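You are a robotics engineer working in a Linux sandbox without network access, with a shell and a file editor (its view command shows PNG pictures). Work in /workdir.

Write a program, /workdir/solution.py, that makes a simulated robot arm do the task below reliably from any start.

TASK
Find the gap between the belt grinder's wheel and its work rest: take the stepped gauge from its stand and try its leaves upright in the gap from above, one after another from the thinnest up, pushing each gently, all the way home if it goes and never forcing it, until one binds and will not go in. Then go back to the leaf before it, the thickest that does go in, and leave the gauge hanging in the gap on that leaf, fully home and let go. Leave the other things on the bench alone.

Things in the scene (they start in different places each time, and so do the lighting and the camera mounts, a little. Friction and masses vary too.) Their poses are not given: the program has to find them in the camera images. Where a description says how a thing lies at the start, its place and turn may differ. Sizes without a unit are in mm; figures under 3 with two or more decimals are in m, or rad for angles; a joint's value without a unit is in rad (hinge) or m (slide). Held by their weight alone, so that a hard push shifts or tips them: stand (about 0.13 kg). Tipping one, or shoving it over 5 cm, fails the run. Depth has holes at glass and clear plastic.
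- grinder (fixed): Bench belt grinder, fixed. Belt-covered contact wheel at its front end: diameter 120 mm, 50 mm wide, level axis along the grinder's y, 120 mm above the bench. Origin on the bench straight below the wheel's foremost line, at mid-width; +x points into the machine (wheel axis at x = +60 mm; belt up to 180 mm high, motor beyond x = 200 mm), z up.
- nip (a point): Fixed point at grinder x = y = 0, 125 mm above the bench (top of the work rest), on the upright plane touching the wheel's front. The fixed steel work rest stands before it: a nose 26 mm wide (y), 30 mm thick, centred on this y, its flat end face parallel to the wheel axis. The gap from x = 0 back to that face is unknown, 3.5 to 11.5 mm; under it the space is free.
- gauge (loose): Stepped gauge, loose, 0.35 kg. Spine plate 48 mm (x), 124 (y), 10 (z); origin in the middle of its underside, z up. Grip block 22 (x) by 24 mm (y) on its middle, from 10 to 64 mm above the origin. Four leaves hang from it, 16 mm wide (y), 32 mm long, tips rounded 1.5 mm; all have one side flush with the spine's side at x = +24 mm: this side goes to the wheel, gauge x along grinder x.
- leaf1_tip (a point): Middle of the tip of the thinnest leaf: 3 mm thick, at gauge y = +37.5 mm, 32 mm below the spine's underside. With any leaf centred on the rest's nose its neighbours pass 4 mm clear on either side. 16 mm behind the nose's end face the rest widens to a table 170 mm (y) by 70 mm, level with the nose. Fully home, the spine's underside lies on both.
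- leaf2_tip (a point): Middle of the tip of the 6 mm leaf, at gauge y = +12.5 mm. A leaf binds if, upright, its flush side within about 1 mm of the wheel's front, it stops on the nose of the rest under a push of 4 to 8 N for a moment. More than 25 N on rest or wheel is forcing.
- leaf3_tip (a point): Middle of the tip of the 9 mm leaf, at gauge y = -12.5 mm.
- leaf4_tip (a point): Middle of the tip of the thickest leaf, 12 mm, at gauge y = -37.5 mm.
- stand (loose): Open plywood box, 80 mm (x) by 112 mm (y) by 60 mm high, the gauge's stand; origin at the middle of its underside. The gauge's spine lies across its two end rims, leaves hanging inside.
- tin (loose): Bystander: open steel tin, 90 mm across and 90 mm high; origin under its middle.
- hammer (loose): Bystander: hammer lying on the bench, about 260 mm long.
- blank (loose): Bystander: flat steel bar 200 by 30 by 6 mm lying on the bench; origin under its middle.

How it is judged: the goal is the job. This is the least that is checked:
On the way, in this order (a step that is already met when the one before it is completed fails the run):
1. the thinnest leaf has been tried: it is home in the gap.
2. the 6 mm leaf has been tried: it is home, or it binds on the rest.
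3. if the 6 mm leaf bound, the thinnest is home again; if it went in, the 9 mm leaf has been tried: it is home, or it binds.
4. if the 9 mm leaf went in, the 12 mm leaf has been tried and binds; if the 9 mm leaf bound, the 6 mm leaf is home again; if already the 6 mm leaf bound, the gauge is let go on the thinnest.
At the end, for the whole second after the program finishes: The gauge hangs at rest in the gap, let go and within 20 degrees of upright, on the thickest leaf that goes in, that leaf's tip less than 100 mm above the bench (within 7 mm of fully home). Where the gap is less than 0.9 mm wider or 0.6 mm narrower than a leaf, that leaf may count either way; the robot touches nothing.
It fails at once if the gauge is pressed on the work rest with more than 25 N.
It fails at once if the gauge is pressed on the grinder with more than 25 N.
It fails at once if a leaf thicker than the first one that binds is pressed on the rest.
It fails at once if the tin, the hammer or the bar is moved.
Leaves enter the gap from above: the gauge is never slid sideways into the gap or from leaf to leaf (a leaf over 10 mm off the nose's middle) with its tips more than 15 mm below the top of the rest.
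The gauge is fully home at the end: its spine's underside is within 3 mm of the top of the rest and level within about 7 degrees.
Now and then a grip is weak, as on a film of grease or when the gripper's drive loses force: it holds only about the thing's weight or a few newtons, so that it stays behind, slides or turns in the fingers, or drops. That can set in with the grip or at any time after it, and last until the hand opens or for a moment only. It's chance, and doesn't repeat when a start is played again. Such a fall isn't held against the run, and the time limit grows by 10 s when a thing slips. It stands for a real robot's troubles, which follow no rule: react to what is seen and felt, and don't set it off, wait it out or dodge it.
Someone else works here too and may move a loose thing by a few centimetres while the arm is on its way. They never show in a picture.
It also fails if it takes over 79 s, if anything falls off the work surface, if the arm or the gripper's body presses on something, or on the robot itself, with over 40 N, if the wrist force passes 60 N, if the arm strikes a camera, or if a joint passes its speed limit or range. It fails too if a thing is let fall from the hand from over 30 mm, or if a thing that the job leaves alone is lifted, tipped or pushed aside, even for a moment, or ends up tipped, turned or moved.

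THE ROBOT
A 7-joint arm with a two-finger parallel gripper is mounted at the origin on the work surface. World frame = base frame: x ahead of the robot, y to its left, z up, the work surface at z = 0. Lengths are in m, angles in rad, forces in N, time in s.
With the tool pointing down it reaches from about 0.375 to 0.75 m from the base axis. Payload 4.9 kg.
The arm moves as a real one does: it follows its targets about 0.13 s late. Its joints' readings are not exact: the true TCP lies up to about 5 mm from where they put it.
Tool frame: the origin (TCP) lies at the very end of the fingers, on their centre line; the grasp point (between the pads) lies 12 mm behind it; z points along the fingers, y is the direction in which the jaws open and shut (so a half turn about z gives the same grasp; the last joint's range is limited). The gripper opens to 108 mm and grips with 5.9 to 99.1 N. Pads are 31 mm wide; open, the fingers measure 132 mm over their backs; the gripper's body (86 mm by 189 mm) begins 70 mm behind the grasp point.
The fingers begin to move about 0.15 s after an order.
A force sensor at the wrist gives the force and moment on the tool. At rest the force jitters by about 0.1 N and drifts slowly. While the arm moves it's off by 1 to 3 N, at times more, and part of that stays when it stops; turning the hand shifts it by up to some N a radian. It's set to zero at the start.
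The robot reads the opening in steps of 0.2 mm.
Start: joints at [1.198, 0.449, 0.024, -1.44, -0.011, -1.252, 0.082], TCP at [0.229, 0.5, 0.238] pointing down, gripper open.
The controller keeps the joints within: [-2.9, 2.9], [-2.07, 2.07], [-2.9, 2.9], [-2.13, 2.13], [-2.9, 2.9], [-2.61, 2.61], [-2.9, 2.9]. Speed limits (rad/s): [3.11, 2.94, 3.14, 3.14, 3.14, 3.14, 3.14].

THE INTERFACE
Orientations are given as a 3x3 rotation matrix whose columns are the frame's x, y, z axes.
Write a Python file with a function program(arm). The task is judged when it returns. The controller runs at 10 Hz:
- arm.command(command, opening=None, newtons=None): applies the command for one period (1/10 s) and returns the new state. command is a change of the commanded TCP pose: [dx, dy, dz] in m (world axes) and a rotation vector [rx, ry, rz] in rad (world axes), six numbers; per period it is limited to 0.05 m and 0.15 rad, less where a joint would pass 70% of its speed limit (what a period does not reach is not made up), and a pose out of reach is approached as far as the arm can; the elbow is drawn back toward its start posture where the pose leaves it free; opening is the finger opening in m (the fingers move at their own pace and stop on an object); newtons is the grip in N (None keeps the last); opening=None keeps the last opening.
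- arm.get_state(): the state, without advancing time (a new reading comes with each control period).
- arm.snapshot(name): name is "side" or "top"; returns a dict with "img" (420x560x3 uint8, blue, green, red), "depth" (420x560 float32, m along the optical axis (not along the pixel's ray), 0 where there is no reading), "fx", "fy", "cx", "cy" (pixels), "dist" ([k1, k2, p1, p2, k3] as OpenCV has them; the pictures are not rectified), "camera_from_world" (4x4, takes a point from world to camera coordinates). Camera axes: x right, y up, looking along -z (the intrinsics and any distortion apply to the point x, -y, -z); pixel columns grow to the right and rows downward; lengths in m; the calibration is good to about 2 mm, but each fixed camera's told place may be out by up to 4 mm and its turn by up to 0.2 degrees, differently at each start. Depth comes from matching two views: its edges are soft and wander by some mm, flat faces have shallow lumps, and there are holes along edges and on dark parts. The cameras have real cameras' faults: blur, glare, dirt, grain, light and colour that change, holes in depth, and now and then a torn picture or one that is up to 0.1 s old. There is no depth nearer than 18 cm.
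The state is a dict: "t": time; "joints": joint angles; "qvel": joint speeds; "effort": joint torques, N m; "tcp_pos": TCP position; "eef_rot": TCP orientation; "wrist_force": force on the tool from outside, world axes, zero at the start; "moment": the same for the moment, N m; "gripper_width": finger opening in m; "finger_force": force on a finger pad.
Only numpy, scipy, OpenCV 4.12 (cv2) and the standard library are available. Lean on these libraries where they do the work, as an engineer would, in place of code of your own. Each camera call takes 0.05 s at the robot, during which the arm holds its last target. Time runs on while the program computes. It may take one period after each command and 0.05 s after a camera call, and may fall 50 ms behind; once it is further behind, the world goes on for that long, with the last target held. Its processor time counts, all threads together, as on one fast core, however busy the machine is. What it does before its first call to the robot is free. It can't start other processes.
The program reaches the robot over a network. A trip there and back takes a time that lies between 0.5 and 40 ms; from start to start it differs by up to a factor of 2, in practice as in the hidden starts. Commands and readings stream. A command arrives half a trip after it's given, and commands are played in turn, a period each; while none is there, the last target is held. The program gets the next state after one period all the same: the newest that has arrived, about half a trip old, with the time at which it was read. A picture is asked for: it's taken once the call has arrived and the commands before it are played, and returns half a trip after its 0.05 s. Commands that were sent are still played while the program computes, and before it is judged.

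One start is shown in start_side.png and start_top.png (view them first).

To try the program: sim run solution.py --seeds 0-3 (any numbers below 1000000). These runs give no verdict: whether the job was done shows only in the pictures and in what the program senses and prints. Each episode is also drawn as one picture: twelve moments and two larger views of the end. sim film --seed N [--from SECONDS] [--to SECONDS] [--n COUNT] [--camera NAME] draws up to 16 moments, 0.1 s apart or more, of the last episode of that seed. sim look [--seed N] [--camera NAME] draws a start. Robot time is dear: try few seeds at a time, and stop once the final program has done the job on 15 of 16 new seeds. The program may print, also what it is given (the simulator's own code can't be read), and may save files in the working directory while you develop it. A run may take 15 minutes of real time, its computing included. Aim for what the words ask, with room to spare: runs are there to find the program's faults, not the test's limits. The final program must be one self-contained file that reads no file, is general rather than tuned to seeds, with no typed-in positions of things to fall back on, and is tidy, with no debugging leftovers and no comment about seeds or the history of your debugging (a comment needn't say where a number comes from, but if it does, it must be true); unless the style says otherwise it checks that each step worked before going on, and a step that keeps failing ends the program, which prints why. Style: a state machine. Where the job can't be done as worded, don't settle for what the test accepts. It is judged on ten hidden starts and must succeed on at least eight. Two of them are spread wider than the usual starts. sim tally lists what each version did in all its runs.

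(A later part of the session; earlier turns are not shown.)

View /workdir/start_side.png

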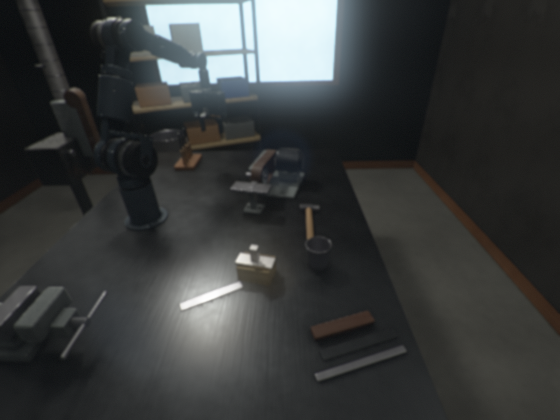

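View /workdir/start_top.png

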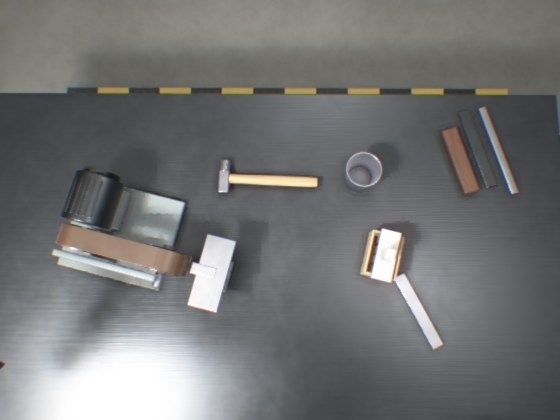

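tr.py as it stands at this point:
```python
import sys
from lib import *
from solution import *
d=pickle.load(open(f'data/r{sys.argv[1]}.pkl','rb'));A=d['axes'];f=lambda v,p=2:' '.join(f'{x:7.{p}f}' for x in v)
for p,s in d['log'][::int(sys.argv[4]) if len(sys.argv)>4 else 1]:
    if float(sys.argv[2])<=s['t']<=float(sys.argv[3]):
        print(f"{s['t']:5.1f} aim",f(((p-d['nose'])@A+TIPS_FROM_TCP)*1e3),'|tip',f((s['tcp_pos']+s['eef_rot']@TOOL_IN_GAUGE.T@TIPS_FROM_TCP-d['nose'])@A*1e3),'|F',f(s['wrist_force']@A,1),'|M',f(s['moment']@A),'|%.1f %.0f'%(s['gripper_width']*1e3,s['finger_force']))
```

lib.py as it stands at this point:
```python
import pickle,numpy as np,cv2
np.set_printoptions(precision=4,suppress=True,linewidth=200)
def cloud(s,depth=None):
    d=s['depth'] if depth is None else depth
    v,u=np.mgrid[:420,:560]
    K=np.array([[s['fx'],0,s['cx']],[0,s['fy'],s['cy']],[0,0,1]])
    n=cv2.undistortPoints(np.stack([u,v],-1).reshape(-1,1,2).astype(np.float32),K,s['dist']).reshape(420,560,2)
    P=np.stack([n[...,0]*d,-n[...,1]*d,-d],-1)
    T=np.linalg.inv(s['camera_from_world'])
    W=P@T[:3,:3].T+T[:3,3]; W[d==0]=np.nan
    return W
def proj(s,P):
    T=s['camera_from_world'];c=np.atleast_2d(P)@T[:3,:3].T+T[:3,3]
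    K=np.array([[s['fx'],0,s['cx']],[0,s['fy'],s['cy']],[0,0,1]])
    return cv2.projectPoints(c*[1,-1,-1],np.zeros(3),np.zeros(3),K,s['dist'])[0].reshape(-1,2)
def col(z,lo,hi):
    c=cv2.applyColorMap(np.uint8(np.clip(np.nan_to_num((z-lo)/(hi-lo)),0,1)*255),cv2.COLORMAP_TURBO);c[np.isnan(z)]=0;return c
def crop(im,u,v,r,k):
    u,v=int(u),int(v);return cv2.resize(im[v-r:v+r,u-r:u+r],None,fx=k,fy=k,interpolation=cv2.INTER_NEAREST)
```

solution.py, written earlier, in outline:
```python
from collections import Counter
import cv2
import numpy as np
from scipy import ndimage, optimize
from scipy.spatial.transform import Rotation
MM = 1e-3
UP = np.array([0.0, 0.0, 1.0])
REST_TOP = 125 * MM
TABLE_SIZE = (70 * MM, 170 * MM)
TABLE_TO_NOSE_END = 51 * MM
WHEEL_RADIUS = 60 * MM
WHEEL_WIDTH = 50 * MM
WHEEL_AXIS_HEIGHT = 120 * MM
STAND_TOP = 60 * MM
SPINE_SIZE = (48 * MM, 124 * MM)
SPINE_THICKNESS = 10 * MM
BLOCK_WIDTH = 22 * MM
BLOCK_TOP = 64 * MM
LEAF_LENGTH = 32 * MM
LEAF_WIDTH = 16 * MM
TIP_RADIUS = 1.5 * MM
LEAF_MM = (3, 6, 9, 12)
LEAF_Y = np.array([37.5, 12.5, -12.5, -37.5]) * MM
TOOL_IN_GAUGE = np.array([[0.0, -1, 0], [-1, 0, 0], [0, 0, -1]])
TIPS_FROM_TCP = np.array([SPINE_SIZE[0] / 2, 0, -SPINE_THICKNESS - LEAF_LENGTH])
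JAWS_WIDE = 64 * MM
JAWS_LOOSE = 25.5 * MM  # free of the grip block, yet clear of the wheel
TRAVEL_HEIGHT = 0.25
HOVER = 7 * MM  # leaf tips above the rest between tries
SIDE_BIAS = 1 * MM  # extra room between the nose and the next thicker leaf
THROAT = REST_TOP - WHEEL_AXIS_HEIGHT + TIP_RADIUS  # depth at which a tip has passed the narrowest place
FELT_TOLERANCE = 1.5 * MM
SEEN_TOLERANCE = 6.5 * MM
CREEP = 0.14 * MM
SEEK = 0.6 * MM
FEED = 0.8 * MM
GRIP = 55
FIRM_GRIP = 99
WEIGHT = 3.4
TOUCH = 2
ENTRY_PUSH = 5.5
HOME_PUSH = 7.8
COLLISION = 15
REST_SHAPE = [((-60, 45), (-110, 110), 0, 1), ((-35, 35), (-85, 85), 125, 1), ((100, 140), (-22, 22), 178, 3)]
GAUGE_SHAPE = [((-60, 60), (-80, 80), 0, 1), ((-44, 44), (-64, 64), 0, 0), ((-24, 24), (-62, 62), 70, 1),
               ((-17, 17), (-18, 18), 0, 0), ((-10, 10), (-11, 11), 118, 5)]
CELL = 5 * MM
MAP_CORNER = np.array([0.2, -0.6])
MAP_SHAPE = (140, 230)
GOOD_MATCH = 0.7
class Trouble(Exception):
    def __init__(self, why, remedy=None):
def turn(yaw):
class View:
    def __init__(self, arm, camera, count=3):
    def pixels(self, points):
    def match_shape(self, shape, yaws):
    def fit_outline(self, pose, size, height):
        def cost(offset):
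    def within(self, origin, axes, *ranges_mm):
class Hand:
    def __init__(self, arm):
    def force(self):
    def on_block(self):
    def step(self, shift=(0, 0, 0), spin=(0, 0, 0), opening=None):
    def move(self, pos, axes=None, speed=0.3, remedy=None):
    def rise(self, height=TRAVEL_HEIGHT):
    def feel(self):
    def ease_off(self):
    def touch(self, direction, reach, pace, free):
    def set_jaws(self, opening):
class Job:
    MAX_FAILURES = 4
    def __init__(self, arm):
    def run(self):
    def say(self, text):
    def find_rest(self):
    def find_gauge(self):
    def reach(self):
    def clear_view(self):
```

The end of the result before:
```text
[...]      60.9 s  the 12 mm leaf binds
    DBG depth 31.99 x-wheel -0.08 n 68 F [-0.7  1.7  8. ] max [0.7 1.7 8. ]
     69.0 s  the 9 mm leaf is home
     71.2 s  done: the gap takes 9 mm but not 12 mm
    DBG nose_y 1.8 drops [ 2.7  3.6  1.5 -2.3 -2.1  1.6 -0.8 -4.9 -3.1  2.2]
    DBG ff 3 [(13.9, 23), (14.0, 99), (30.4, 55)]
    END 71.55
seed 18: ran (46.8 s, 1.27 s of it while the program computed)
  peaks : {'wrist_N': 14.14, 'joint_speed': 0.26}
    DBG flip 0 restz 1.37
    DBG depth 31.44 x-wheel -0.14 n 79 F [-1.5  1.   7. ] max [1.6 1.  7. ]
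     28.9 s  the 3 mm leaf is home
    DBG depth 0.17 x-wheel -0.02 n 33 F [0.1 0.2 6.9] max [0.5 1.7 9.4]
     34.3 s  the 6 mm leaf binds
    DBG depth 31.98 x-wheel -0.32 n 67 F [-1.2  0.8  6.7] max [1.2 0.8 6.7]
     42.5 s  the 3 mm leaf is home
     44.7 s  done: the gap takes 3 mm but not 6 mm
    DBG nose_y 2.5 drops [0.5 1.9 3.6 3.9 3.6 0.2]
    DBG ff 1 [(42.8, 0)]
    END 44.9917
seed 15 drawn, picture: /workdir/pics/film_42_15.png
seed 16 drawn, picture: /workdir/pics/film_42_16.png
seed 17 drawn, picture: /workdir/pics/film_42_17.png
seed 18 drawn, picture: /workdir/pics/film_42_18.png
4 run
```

```bash
cd /workdir; python3 tr.py 12 14.5 19.5 | tr -s ' '; echo; python3 tr.py 7 42 61 5 | tr -s ' '; echo;  python3 tr.py 18 32 34.3 | tr -s ' '; echo; python3 tr.py 16 0 25 5 | cut -d'|' -f1,5| tr -s ' '
```

```text
 14.6 aim 1.00 -38.50 45.00 |tip 0.80 -39.36 45.67 |F 0.9 0.7 -3.7 |M 0.02 -0.03 0.02 |21.9 55
 14.7 aim 1.00 -38.50 45.00 |tip 0.97 -38.92 45.65 |F 0.6 0.4 -3.6 |M -0.01 0.02 0.01 |21.9 55
 14.8 aim 1.00 -38.50 45.00 |tip 0.56 -38.89 45.71 |F 0.0 0.3 -3.2 |M -0.01 0.02 0.00 |21.9 55
 14.9 aim 1.00 -38.50 45.00 |tip 0.44 -38.68 45.68 |F 0.1 0.4 -3.2 |M 0.00 0.03 -0.00 |21.9 55
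 15.1 aim 1.00 -38.50 42.76 |tip 0.98 -38.65 45.43 |F 0.0 0.6 -3.5 |M 0.01 0.03 0.02 |21.9 55
 15.2 aim 1.00 -38.50 36.63 |tip 1.71 -39.32 44.51 |F 0.4 0.1 -2.9 |M -0.06 -0.00 0.00 |21.9 55
 15.3 aim 1.00 -38.50 28.26 |tip 1.68 -39.36 40.03 |F 0.3 -0.6 -2.9 |M -0.00 0.01 0.02 |21.9 55
 15.4 aim 1.00 -38.50 19.89 |tip 1.36 -38.94 32.39 |F 0.9 0.2 -4.4 |M -0.03 0.04 0.02 |21.9 55
 15.5 aim 1.00 -38.50 13.77 |tip 1.19 -38.60 23.88 |F -0.0 0.7 -3.1 |M -0.04 0.01 0.02 |21.9 55
 15.6 aim 1.00 -38.50 11.53 |tip 1.04 -38.38 16.79 |F 0.6 0.3 -3.8 |M -0.03 0.03 0.02 |21.9 55
 15.7 aim 1.00 -38.50 10.73 |tip 1.00 -38.32 12.88 |F -0.5 0.3 -3.9 |M -0.04 0.02 0.02 |21.9 55
 15.8 aim 1.00 -38.50 9.93 |tip 1.19 -38.60 11.64 |F -0.0 0.6 -3.4 |M -0.03 0.01 0.02 |21.9 55
 15.9 aim 1.00 -38.50 9.13 |tip 1.32 -38.79 11.06 |F 0.1 0.7 -3.4 |M -0.03 0.02 0.02 |21.9 55
 16.0 aim 1.00 -38.50 8.33 |tip 1.30 -38.76 10.26 |F 0.3 0.3 -3.6 |M -0.02 0.02 0.01 |21.9 55
 16.1 aim 1.60 -38.50 8.33 |tip 1.27 -38.70 9.38 |F -0.0 0.6 -3.1 |M -0.03 -0.01 0.03 |21.9 55
 16.2 aim 2.20 -38.50 8.33 |tip 1.36 -38.45 8.78 |F 0.1 0.4 -2.7 |M -0.02 0.02 0.01 |21.9 55
 16.3 aim 2.80 -38.50 8.33 |tip 1.75 -38.14 8.45 |F 0.1 0.4 -3.0 |M -0.00 0.02 0.01 |21.9 55
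 16.4 aim 3.40 -38.50 8.33 |tip 2.64 -38.46 8.61 |F 0.1 0.1 -3.4 |M -0.03 -0.00 0.01 |21.9 55
 16.5 aim 4.00 -38.50 8.33 |tip 3.46 -38.73 8.74 |F 0.3 0.5 -3.3 |M -0.03 0.00 0.02 |21.9 55
 16.6 aim 4.60 -38.50 8.33 |tip 4.01 -38.69 8.76 |F 0.3 0.3 -3.3 |M -0.03 -0.00 -0.01 |21.9 55
 16.7 aim 5.20 -38.50 8.33 |tip 4.59 -38.67 8.77 |F 0.0 -0.0 -3.0 |M -0.03 0.03 0.01 |21.9 55
 16.8 aim 5.80 -38.50 8.33 |tip 5.16 -38.65 8.78 |F 0.1 0.5 -2.8 |M -0.04 0.02 0.02 |21.9 55
 16.9 aim 6.40 -38.50 8.33 |tip 5.76 -38.66 8.79 |F 0.2 0.2 -2.9 |M -0.02 0.01 -0.01 |21.9 55
 17.0 aim 7.00 -38.50 8.33 |tip 6.34 -38.65 8.80 |F 0.2 0.3 -3.2 |M -0.01 0.01 0.01 |21.9 55
 17.1 aim 7.60 -38.50 8.33 |tip 6.94 -38.64 8.80 |F 0.0 0.4 -3.3 |M -0.02 0.03 0.04 |21.9 55
 17.2 aim 8.20 -38.50 8.33 |tip 7.53 -38.65 8.82 |F 0.1 0.4 -3.6 |M -0.02 0.02 0.01 |21.9 55
 17.3 aim 8.80 -38.50 8.33 |tip 8.13 -38.64 8.80 |F 0.1 0.5 -3.7 |M -0.02 0.01 0.01 |21.9 55
 17.4 aim 9.40 -38.50 8.33 |tip 8.74 -38.64 8.80 |F -0.0 0.7 -3.4 |M -0.03 0.02 0.04 |21.9 55
 17.5 aim 10.00 -38.50 8.33 |tip 9.34 -38.63 8.82 |F -0.0 0.5 -3.3 |M -0.03 0.02 0.02 |21.9 55
 17.6 aim 10.60 -38.50 8.33 |tip 9.95 -38.62 8.81 |F -0.1 0.4 -3.5 |M -0.02 0.01 -0.01 |21.9 55
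 17.7 aim 11.20 -38.50 8.33 |tip 10.53 -38.63 8.81 |F -0.6 0.5 -3.3 |M -0.01 0.01 0.01 |21.9 55
 17.8 aim 11.80 -38.50 8.33 |tip 11.14 -38.66 8.82 |F -0.4 0.6 -3.5 |M -0.04 0.00 0.03 |21.9 55
 17.9 aim 12.40 -38.50 8.33 |tip 11.75 -38.65 8.82 |F -0.1 0.6 -3.0 |M -0.03 0.02 0.01 |21.9 55
 18.0 aim 13.00 -38.50 8.33 |tip 12.32 -38.65 8.81 |F -0.2 0.4 -3.1 |M -0.04 0.02 0.03 |21.9 55
 18.1 aim 13.60 -38.50 8.33 |tip 12.66 -38.59 8.80 |F -1.7 0.3 -3.0 |M -0.08 0.42 0.07 |21.9 55
 18.2 aim 14.20 -38.50 8.33 |tip 12.81 -38.60 8.79 |F -3.2 0.0 -2.0 |M -0.13 0.88 0.14 |21.9 55
 18.3 aim 12.20 -38.50 8.33 |tip 12.95 -38.62 8.75 |F -4.4 -0.2 -1.7 |M -0.13 1.24 0.20 |21.9 55
 18.4 aim 12.23 -41.09 8.34 |tip 12.87 -38.60 8.74 |F -2.6 0.3 -3.0 |M -0.08 0.77 0.13 |21.9 55
 18.5 aim 12.23 -48.18 8.38 |tip 12.94 -39.75 8.86 |F -2.3 1.6 -3.4 |M 0.14 0.66 0.13 |21.9 55
 18.6 aim 12.09 -57.91 8.43 |tip 13.10 -45.49 9.40 |F -1.8 1.8 -3.0 |M 0.13 0.30 0.07 |21.9 55
 18.7 aim 11.76 -67.68 8.48 |tip 13.04 -54.19 9.33 |F 0.0 0.4 -2.2 |M 0.04 0.25 0.06 |21.9 55
 18.8 aim 11.40 -74.86 8.51 |tip 12.78 -63.66 8.81 |F 1.2 0.4 -2.0 |M -0.05 -0.02 0.01 |21.9 55
 18.9 aim 11.25 -77.50 8.53 |tip 12.03 -71.85 8.45 |F -0.3 -0.3 -2.3 |M -0.13 0.01 0.02 |21.9 55
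 19.0 aim 12.75 -77.51 8.53 |tip 11.39 -76.30 8.32 |F -0.2 -0.0 -3.4 |M -0.09 0.04 0.02 |21.9 55
 19.1 aim 15.75 -77.51 8.53 |tip 12.07 -77.51 8.70 |F -0.3 0.6 -3.1 |M -0.05 0.07 0.02 |21.9 55
 19.2 aim 17.25 -77.50 8.53 |tip 14.31 -77.80 9.23 |F 1.1 0.7 -2.6 |M -0.04 0.03 0.02 |21.9 55
 19.3 aim 17.25 -76.90 8.53 |tip 16.80 -77.63 9.25 |F 0.9 0.2 -2.8 |M -0.03 -0.02 0.02 |21.9 55
 19.4 aim 17.25 -76.30 8.53 |tip 17.65 -77.18 9.09 |F 0.4 0.1 -3.1 |M -0.01 0.02 0.01 |21.9 55

 42.1 aim 14.82 13.02 1.28 |tip 15.04 12.90 2.26 |F -0.5 -0.1 -3.9 |M 0.00 0.03 -0.01 |21.9 55
 42.6 aim 14.82 13.02 0.58 |tip 15.05 12.88 1.31 |F -0.4 0.0 -4.0 |M -0.01 0.03 0.00 |21.9 55
 43.1 aim 14.82 13.02 -0.12 |tip 15.25 12.83 0.66 |F 0.2 0.0 -3.1 |M -0.01 -0.21 0.02 |21.9 55
 43.6 aim 14.95 13.02 -2.88 |tip 15.39 12.88 -1.17 |F 2.0 0.2 -4.3 |M 0.00 -0.65 0.04 |21.9 55
 44.1 aim 15.28 13.02 -5.46 |tip 15.37 12.82 -4.37 |F 1.8 0.1 -1.2 |M -0.01 -0.58 0.19 |21.9 55
 44.6 aim 15.45 13.02 -7.08 |tip 15.39 12.85 -5.94 |F 0.4 -0.0 -0.1 |M -0.03 -0.21 0.26 |21.9 55
 45.1 aim 15.45 13.02 -8.83 |tip 15.40 12.88 -7.78 |F -1.2 0.2 0.5 |M -0.03 0.11 0.28 |21.9 55
 45.6 aim 15.39 13.02 -10.28 |tip 15.42 12.89 -9.35 |F -2.5 -0.3 1.0 |M -0.03 0.41 0.31 |21.9 55
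 46.1 aim 15.21 13.02 -11.51 |tip 15.42 12.89 -10.65 |F -2.3 -0.1 1.2 |M -0.02 0.48 0.30 |21.9 55
 46.6 aim 15.03 13.02 -12.76 |tip 15.42 12.87 -11.84 |F -2.1 -0.1 1.0 |M -0.00 0.34 0.29 |21.9 55
 47.1 aim 14.96 13.02 -13.99 |tip 15.36 12.85 -13.10 |F -1.1 0.2 1.2 |M 0.00 0.07 0.34 |21.9 55
 47.6 aim 14.96 13.02 -15.07 |tip 15.36 12.85 -14.20 |F -0.0 -0.2 1.4 |M -0.01 -0.16 0.34 |21.9 55
 48.1 aim 14.96 13.02 -16.11 |tip 15.32 12.85 -15.28 |F 0.6 0.0 1.8 |M -0.04 -0.37 0.37 |21.9 55
 48.6 aim 15.04 13.02 -17.11 |tip 15.31 12.88 -16.28 |F 1.3 0.0 1.8 |M -0.02 -0.49 0.37 |21.9 55
 49.1 aim 15.17 13.02 -17.98 |tip 15.31 12.88 -17.23 |F 0.8 -0.0 2.0 |M -0.04 -0.46 0.36 |21.9 55
 49.6 aim 15.20 13.02 -18.73 |tip 15.32 12.90 -18.01 |F 0.5 0.1 2.5 |M -0.05 -0.32 0.38 |21.9 55
 50.1 aim 15.20 13.02 -19.35 |tip 15.29 12.88 -18.67 |F -0.6 -0.0 2.7 |M -0.01 -0.22 0.38 |21.9 55
 50.6 aim 15.20 13.02 -19.83 |tip 15.32 12.89 -19.22 |F -1.0 -0.1 3.4 |M -0.02 -0.07 0.39 |21.9 55
 51.1 aim 15.20 13.02 -20.14 |tip 15.31 12.88 -19.55 |F -1.5 0.0 3.4 |M -0.02 0.03 0.38 |21.9 55
 51.6 aim 15.17 13.02 -20.45 |tip 15.33 12.90 -19.88 |F -1.7 0.0 3.4 |M -0.02 0.12 0.37 |21.9 55
 52.1 aim 15.12 13.02 -20.65 |tip 15.32 12.88 -20.07 |F -2.0 0.1 3.7 |M -0.00 0.16 0.39 |21.9 55
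 52.6 aim 15.02 13.02 -20.88 |tip 15.32 12.87 -20.29 |F -1.6 0.3 3.8 |M -0.01 0.08 0.36 |21.9 55
 53.1 aim 15.01 13.02 -21.19 |tip 15.32 12.89 -20.58 |F -1.2 0.1 3.0 |M -0.02 -0.04 0.38 |21.9 55
 53.6 aim 15.01 13.02 -21.59 |tip 15.31 12.91 -20.98 |F -0.7 0.3 3.3 |M -0.03 -0.14 0.37 |21.9 55
 54.1 aim 15.01 13.02 -21.89 |tip 15.28 12.88 -21.31 |F -0.4 0.4 3.3 |M -0.01 -0.26 0.38 |21.9 55
 54.6 aim 15.01 13.02 -22.26 |tip 15.28 12.89 -21.65 |F -0.1 0.4 3.3 |M -0.01 -0.35 0.38 |21.9 55
 55.1 aim 15.01 13.02 -22.67 |tip 15.31 12.87 -22.02 |F 0.3 0.3 2.6 |M -0.01 -0.44 0.39 |21.9 55
 55.6 aim 15.04 13.02 -23.21 |tip 15.28 12.87 -22.53 |F 0.8 0.2 3.0 |M -0.01 -0.51 0.39 |21.9 55
 56.1 aim 15.09 13.02 -23.72 |tip 15.27 12.86 -23.06 |F 1.0 0.1 2.7 |M -0.04 -0.49 0.39 |21.9 55
 56.6 aim 15.11 13.02 -24.25 |tip 15.27 12.89 -23.60 |F 0.2 0.3 2.7 |M -0.03 -0.43 0.40 |21.9 55
 57.1 aim 15.11 13.02 -24.66 |tip 15.27 12.89 -24.05 |F 0.1 0.2 3.0 |M -0.02 -0.39 0.40 |21.9 55
 57.6 aim 15.11 13.02 -25.00 |tip 15.28 12.88 -24.39 |F -0.2 0.1 3.0 |M -0.01 -0.35 0.40 |21.9 55
 58.1 aim 15.11 13.02 -25.33 |tip 15.26 12.88 -24.73 |F -0.1 0.2 3.1 |M -0.01 -0.29 0.40 |21.9 55
 58.6 aim 15.11 13.02 -25.62 |tip 15.27 12.89 -25.05 |F -0.7 0.3 3.4 |M -0.01 -0.24 0.40 |21.9 55
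 59.1 aim 15.11 13.02 -25.92 |tip 15.29 12.89 -25.34 |F -0.7 0.2 3.2 |M -0.06 -0.15 0.38 |21.9 55
 59.6 aim 15.11 13.02 -26.17 |tip 15.29 12.89 -25.60 |F -1.2 0.3 3.7 |M -0.03 -0.09 0.39 |21.9 55
 60.1 aim 15.11 13.02 -26.31 |tip 15.28 12.89 -25.77 |F -1.2 0.3 3.9 |M -0.01 -0.08 0.38 |21.9 55
 60.8 aim 15.11 13.02 -25.85 |tip 15.27 12.89 -25.93 |F -1.6 0.2 3.8 |M -0.01 -0.03 0.38 |21.9 55

 32.1 aim 6.51 -11.00 1.73 |tip 6.74 -11.10 2.89 |F 0.1 -0.2 -3.4 |M -0.02 0.01 0.01 |21.9 55
 32.2 aim 6.49 -11.00 1.49 |tip 6.72 -11.09 2.43 |F 0.0 -0.2 -3.3 |M -0.01 0.01 -0.00 |21.9 55
 32.3 aim 6.48 -11.00 1.35 |tip 6.69 -11.12 2.11 |F 0.2 0.1 -3.4 |M -0.00 0.02 0.01 |21.9 55
 32.4 aim 6.48 -11.00 1.21 |tip 6.71 -11.11 1.93 |F 0.2 -0.1 -3.4 |M -0.00 0.01 -0.01 |21.9 55
 32.5 aim 6.48 -11.00 1.07 |tip 6.70 -11.14 1.86 |F 0.2 0.2 -2.2 |M 0.08 0.01 0.00 |21.9 55
 32.6 aim 6.48 -11.00 0.97 |tip 6.69 -11.16 1.83 |F 0.0 0.4 -1.2 |M 0.15 0.01 0.01 |21.9 55
 32.7 aim 6.48 -11.00 0.89 |tip 6.68 -11.18 1.80 |F -0.1 0.7 0.5 |M 0.24 0.02 0.02 |21.9 55
 32.8 aim 6.48 -11.00 0.86 |tip 6.69 -11.22 1.78 |F 0.0 0.8 1.9 |M 0.30 0.04 0.02 |21.9 55
 32.9 aim 6.48 -11.00 0.86 |tip 6.68 -11.21 1.74 |F -0.2 1.1 3.1 |M 0.36 0.03 0.03 |21.9 55
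 33.0 aim 6.48 -11.00 0.86 |tip 6.67 -11.23 1.72 |F -0.1 1.3 4.2 |M 0.42 0.04 0.02 |21.9 55
 33.1 aim 6.48 -11.00 0.89 |tip 6.67 -11.25 1.71 |F -0.4 1.5 5.3 |M 0.46 0.07 0.02 |21.9 55
 33.2 aim 6.48 -11.00 0.94 |tip 6.67 -11.24 1.69 |F -0.4 1.3 5.7 |M 0.46 0.05 0.03 |21.9 55
 33.3 aim 6.48 -11.00 1.00 |tip 6.66 -11.24 1.69 |F -0.5 1.3 5.8 |M 0.42 0.04 0.00 |21.9 55
 33.4 aim 6.48 -11.00 1.05 |tip 6.65 -11.24 1.69 |F -0.5 1.1 5.6 |M 0.41 0.02 0.03 |21.9 55
 33.5 aim 6.48 -11.00 1.11 |tip 6.66 -11.24 1.70 |F -0.2 1.2 5.5 |M 0.38 0.04 0.02 |21.9 55
 33.6 aim 6.48 -11.00 1.16 |tip 6.66 -11.21 1.69 |F -0.1 0.9 5.3 |M 0.36 0.01 0.02 |21.9 55
 33.7 aim 6.48 -11.00 1.21 |tip 6.68 -11.22 1.72 |F -0.1 0.9 5.2 |M 0.33 0.01 0.02 |21.9 55
 33.8 aim 6.48 -11.00 1.26 |tip 6.67 -11.23 1.71 |F -0.1 0.7 5.2 |M 0.33 -0.01 0.02 |21.9 55
 33.9 aim 6.48 -11.00 1.31 |tip 6.65 -11.22 1.71 |F -0.2 0.7 5.3 |M 0.30 -0.02 0.01 |21.9 55
 34.0 aim 6.48 -11.00 1.36 |tip 6.66 -11.21 1.70 |F -0.3 0.6 5.2 |M 0.28 -0.02 0.00 |21.9 55
 34.1 aim 6.48 -11.00 1.41 |tip 6.67 -11.20 1.70 |F -0.3 0.6 5.0 |M 0.26 -0.01 0.01 |21.9 55
 34.2 aim 6.48 -11.00 1.45 |tip 6.64 -11.19 1.71 |F -0.2 0.5 5.0 |M 0.22 -0.00 0.01 |21.9 55
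 34.3 aim 6.48 -11.00 1.50 |tip 6.65 -11.19 1.76 |F -0.2 -0.1 3.3 |M 0.08 0.01 -0.00 |21.9 55

 1.7 aim 322.81 432.82 70.96 |107.5 0
 2.2 aim 311.17 392.22 71.53 |65.1 0
 2.7 aim 261.34 282.56 73.11 |64.0 0
 3.2 aim 146.33 143.97 75.42 |64.0 0
 3.7 aim -33.16 35.63 78.03 |64.0 0
 4.2 aim -229.76 -4.65 80.43 |64.0 0
 4.7 aim -380.37 7.61 82.19 |64.0 0
 5.2 aim -446.67 24.81 82.98 |64.0 0
 5.7 aim -448.59 25.42 50.26 |64.0 0
 6.2 aim -448.59 25.42 -20.11 |64.0 0
 7.0 aim -448.59 25.42 -34.00 |64.0 0
 7.5 aim -448.59 25.42 -73.59 |64.0 0
 8.1 aim -448.59 25.42 -92.00 |64.0 0
 8.6 aim -448.59 25.42 -92.00 |26.1 0
 9.1 aim -448.59 25.42 -93.20 |25.4 1
 9.6 aim -448.59 25.42 -94.70 |25.4 1
 10.1 aim -448.59 25.42 -96.20 |25.4 0
 10.6 aim -448.59 25.42 -95.29 |21.9 56
 11.1 aim -448.59 25.42 -89.29 |21.9 55
 11.6 aim -448.59 25.42 -78.63 |21.9 55
 12.1 aim -448.59 25.42 5.75 |21.9 55
 12.6 aim -446.37 24.24 45.00 |21.9 55
 13.1 aim -371.12 -9.80 45.00 |21.9 55
 13.6 aim -215.62 -47.79 45.00 |21.9 55
 14.1 aim -61.63 -48.39 45.00 |21.9 55
 14.6 aim 1.00 -38.50 45.00 |21.9 55
 15.6 aim 1.00 -38.50 42.49 |21.6 99
 16.1 aim 1.00 -38.50 17.91 |21.6 99
 16.6 aim 2.20 -38.50 15.51 |21.6 99
 17.1 aim 5.20 -38.50 15.51 |21.6 99
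 17.6 aim 8.20 -38.50 15.51 |21.6 99
 18.1 aim 11.20 -38.50 15.51 |21.6 99
 18.6 aim 14.20 -38.50 15.51 |21.6 99
 19.1 aim 17.20 -38.50 15.51 |21.6 99
 19.6 aim 20.20 -38.50 15.51 |21.6 99
 20.1 aim 18.41 -57.98 15.61 |21.6 100
 20.6 aim 22.20 -77.50 15.71 |21.6 100
 21.1 aim 23.70 -75.10 15.71 |21.6 100
 21.6 aim 23.70 -72.10 15.71 |21.6 100
 22.1 aim 23.70 -69.10 15.71 |21.6 100
 22.6 aim 23.70 -66.10 15.71 |21.6 100
 23.1 aim 23.70 -63.10 15.71 |21.6 100
 23.6 aim 19.20 -64.90 15.71 |21.6 100
 24.2 aim 17.78 -40.05 15.71 |21.6 100
 24.7 aim 17.70 -31.78 15.71 |21.6 100
```

```bash
cd /workdir; python3 tr.py 12 19.5 23 | tr -s ' '; python3 - <<'E'
from lib import *
import solution as S
class A:
    def __init__(s,p):s.p=p
    def snapshot(s,n):return s.p
t=[]
for i in (12,16,17):
    d=pickle.load(open(f'data/r{i}.pkl','rb'));s=d['pics'][0][2];v=S.View(A(s),'top',1)
    for sh,size,z in((S.REST_SHAPE,S.TABLE_SIZE,.125),(S.GAUGE_SHAPE,S.SPINE_SIZE,.07)):
        sc,p=v.match_shape(sh,np.arange(0,3.14,.1));q=v.fit_outline(p,size,z);print(i,sc,p,q)
        c=np.array([[1,1],[1,-1],[-1,-1],[-1,1]])*np.array(size)/2@S.turn(q[2])[:2,:2].T+q[:2]
        uv=v.pixels(np.c_[c,[z]*4]);m=uv.mean(0).astype(int);im=crop(s['img'],*m,50,4).copy()
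        cv2.polylines(im,[np.int32(((uv-m+50.5)*4-.5)*16)],True,(0,0,255),1,cv2.LINE_AA,4);t.append(im)
    e=d['pics'][1][2];t.append(crop(e['img'],*proj(e,d['nose'])[0],50,4));e=d['pics'][-1][2];t.append(crop(e['img'],*proj(e,d['nose'])[0],40,5))
cv2.imwrite('pics/a.png',np.vstack([np.hstack(t[i:i+4]) for i in range(0,12,4)]))
E
```

View /workdir/pics/a.png

```text
 19.5 aim 17.25 -75.70 8.53 |tip 17.96 -76.79 9.01 |F 0.4 0.3 -3.1 |M -0.05 0.00 0.01 |21.9 55
 19.6 aim 17.25 -75.10 8.53 |tip 17.73 -75.78 8.56 |F 0.3 0.5 -3.4 |M -0.00 0.04 0.01 |21.9 55
 19.7 aim 17.25 -74.50 8.53 |tip 17.60 -75.20 8.59 |F 0.2 0.1 -3.2 |M -0.01 0.01 0.02 |21.9 55
 19.8 aim 17.25 -73.90 8.53 |tip 17.47 -74.83 8.84 |F 0.1 -0.1 -3.5 |M -0.01 0.03 0.01 |21.9 55
 19.9 aim 17.25 -73.30 8.53 |tip 17.36 -74.35 8.97 |F 0.4 0.2 -3.4 |M -0.02 0.02 0.01 |21.9 55
 20.0 aim 17.25 -72.70 8.53 |tip 17.32 -73.82 9.01 |F 0.5 0.2 -3.3 |M -0.04 0.03 0.01 |21.9 55
 20.1 aim 17.25 -72.10 8.53 |tip 17.28 -73.23 9.02 |F 0.2 0.7 -3.1 |M -0.02 0.03 0.01 |21.9 55
 20.2 aim 17.25 -71.50 8.53 |tip 17.35 -72.57 9.01 |F 0.3 -0.1 -2.9 |M -0.01 0.03 0.00 |21.9 55
 20.3 aim 17.25 -70.90 8.53 |tip 17.39 -71.95 9.02 |F 0.3 -0.1 -3.0 |M -0.01 0.03 0.00 |21.9 55
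 20.4 aim 17.25 -70.30 8.53 |tip 17.41 -71.33 9.02 |F 0.4 0.1 -3.2 |M -0.03 0.02 0.00 |21.9 55
 20.5 aim 17.25 -69.70 8.53 |tip 17.42 -70.72 9.03 |F 0.8 -0.1 -3.0 |M -0.02 0.02 0.01 |21.9 55
 20.6 aim 17.25 -69.10 8.53 |tip 17.43 -70.11 9.03 |F 0.3 -0.1 -3.6 |M -0.02 0.04 0.03 |21.9 55
 20.7 aim 17.25 -68.50 8.53 |tip 17.45 -69.51 9.03 |F 0.2 0.3 -3.3 |M -0.02 0.04 0.01 |21.9 55
 20.8 aim 17.25 -67.90 8.53 |tip 17.44 -68.91 9.02 |F 0.2 0.1 -3.6 |M -0.02 0.04 0.01 |21.9 55
 20.9 aim 17.25 -67.30 8.53 |tip 17.44 -68.32 9.02 |F 0.6 0.4 -3.3 |M -0.03 0.04 0.01 |21.9 55
 21.0 aim 17.25 -66.70 8.53 |tip 17.45 -67.70 9.01 |F 0.6 0.1 -3.6 |M -0.08 0.05 0.02 |21.9 55
 21.1 aim 17.25 -66.10 8.53 |tip 17.50 -67.38 9.09 |F 0.4 -0.5 -3.1 |M -0.23 0.02 0.00 |21.9 55
 21.2 aim 17.25 -65.50 8.53 |tip 17.47 -66.71 9.09 |F 0.2 -0.4 -3.2 |M -0.24 0.02 -0.00 |21.9 55
 21.3 aim 17.25 -64.90 8.53 |tip 17.45 -66.02 9.05 |F 0.1 -0.3 -3.1 |M -0.24 0.03 -0.01 |21.9 55
 21.4 aim 17.25 -64.30 8.53 |tip 17.45 -65.37 9.04 |F 0.7 -0.6 -2.8 |M -0.24 0.03 -0.01 |21.9 55
 21.5 aim 17.25 -63.70 8.53 |tip 17.46 -64.77 9.04 |F 0.3 -0.7 -3.2 |M -0.28 0.01 -0.01 |21.9 55
 21.6 aim 17.25 -63.10 8.53 |tip 17.45 -64.21 9.04 |F -0.4 -1.0 -3.3 |M -0.28 0.02 -0.01 |21.9 55
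 21.7 aim 17.25 -62.50 8.53 |tip 17.44 -63.57 9.04 |F -0.2 -0.7 -2.8 |M -0.31 0.01 -0.02 |21.9 55
 21.8 aim 17.25 -61.90 8.53 |tip 17.44 -62.97 9.04 |F -0.1 -0.9 -2.7 |M -0.34 0.02 -0.00 |21.9 55
 21.9 aim 17.25 -61.30 8.53 |tip 17.42 -62.37 9.03 |F 0.4 -1.3 -3.0 |M -0.33 0.04 -0.01 |21.9 55
 22.0 aim 17.25 -60.70 8.53 |tip 17.42 -61.76 9.03 |F 0.2 -1.0 -2.8 |M -0.33 0.05 -0.02 |21.9 55
 22.1 aim 17.25 -60.10 8.53 |tip 17.44 -61.15 9.03 |F 0.3 -1.1 -2.9 |M -0.33 0.08 -0.01 |21.9 55
 22.2 aim 17.25 -59.50 8.53 |tip 17.42 -60.56 9.03 |F 0.3 -1.2 -2.7 |M -0.36 0.08 -0.00 |21.9 55
 22.3 aim 17.25 -58.90 8.53 |tip 17.42 -59.93 9.03 |F -0.2 -0.9 -3.0 |M -0.36 0.09 -0.00 |21.9 55
 22.4 aim 17.25 -58.30 8.53 |tip 17.42 -59.34 9.02 |F 0.1 -1.1 -3.1 |M -0.38 0.09 -0.00 |21.9 55
 22.5 aim 17.25 -57.70 8.53 |tip 17.41 -58.74 9.01 |F -0.4 -1.3 -3.2 |M -0.37 0.09 -0.02 |21.9 55
12 0.8713781 [0.395 0.19  1.4  ] [0.3993 0.184  1.4087]
12 0.8462562 [ 0.515 -0.295  1.7  ] [ 0.5187 -0.291   1.6302]
16 0.85 [0.635 0.12  1.5  ] [0.6332 0.118  1.4931]
16 0.81528014 [ 0.58 -0.3   2.  ] [ 0.5755 -0.3005  2.027 ]
17 0.83727914 [0.605 0.005 1.5  ] [0.606  0.0034 1.5044]
17 0.80965054 [ 0.585 -0.35   1.7  ] [ 0.5787 -0.3444  1.7164]
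```

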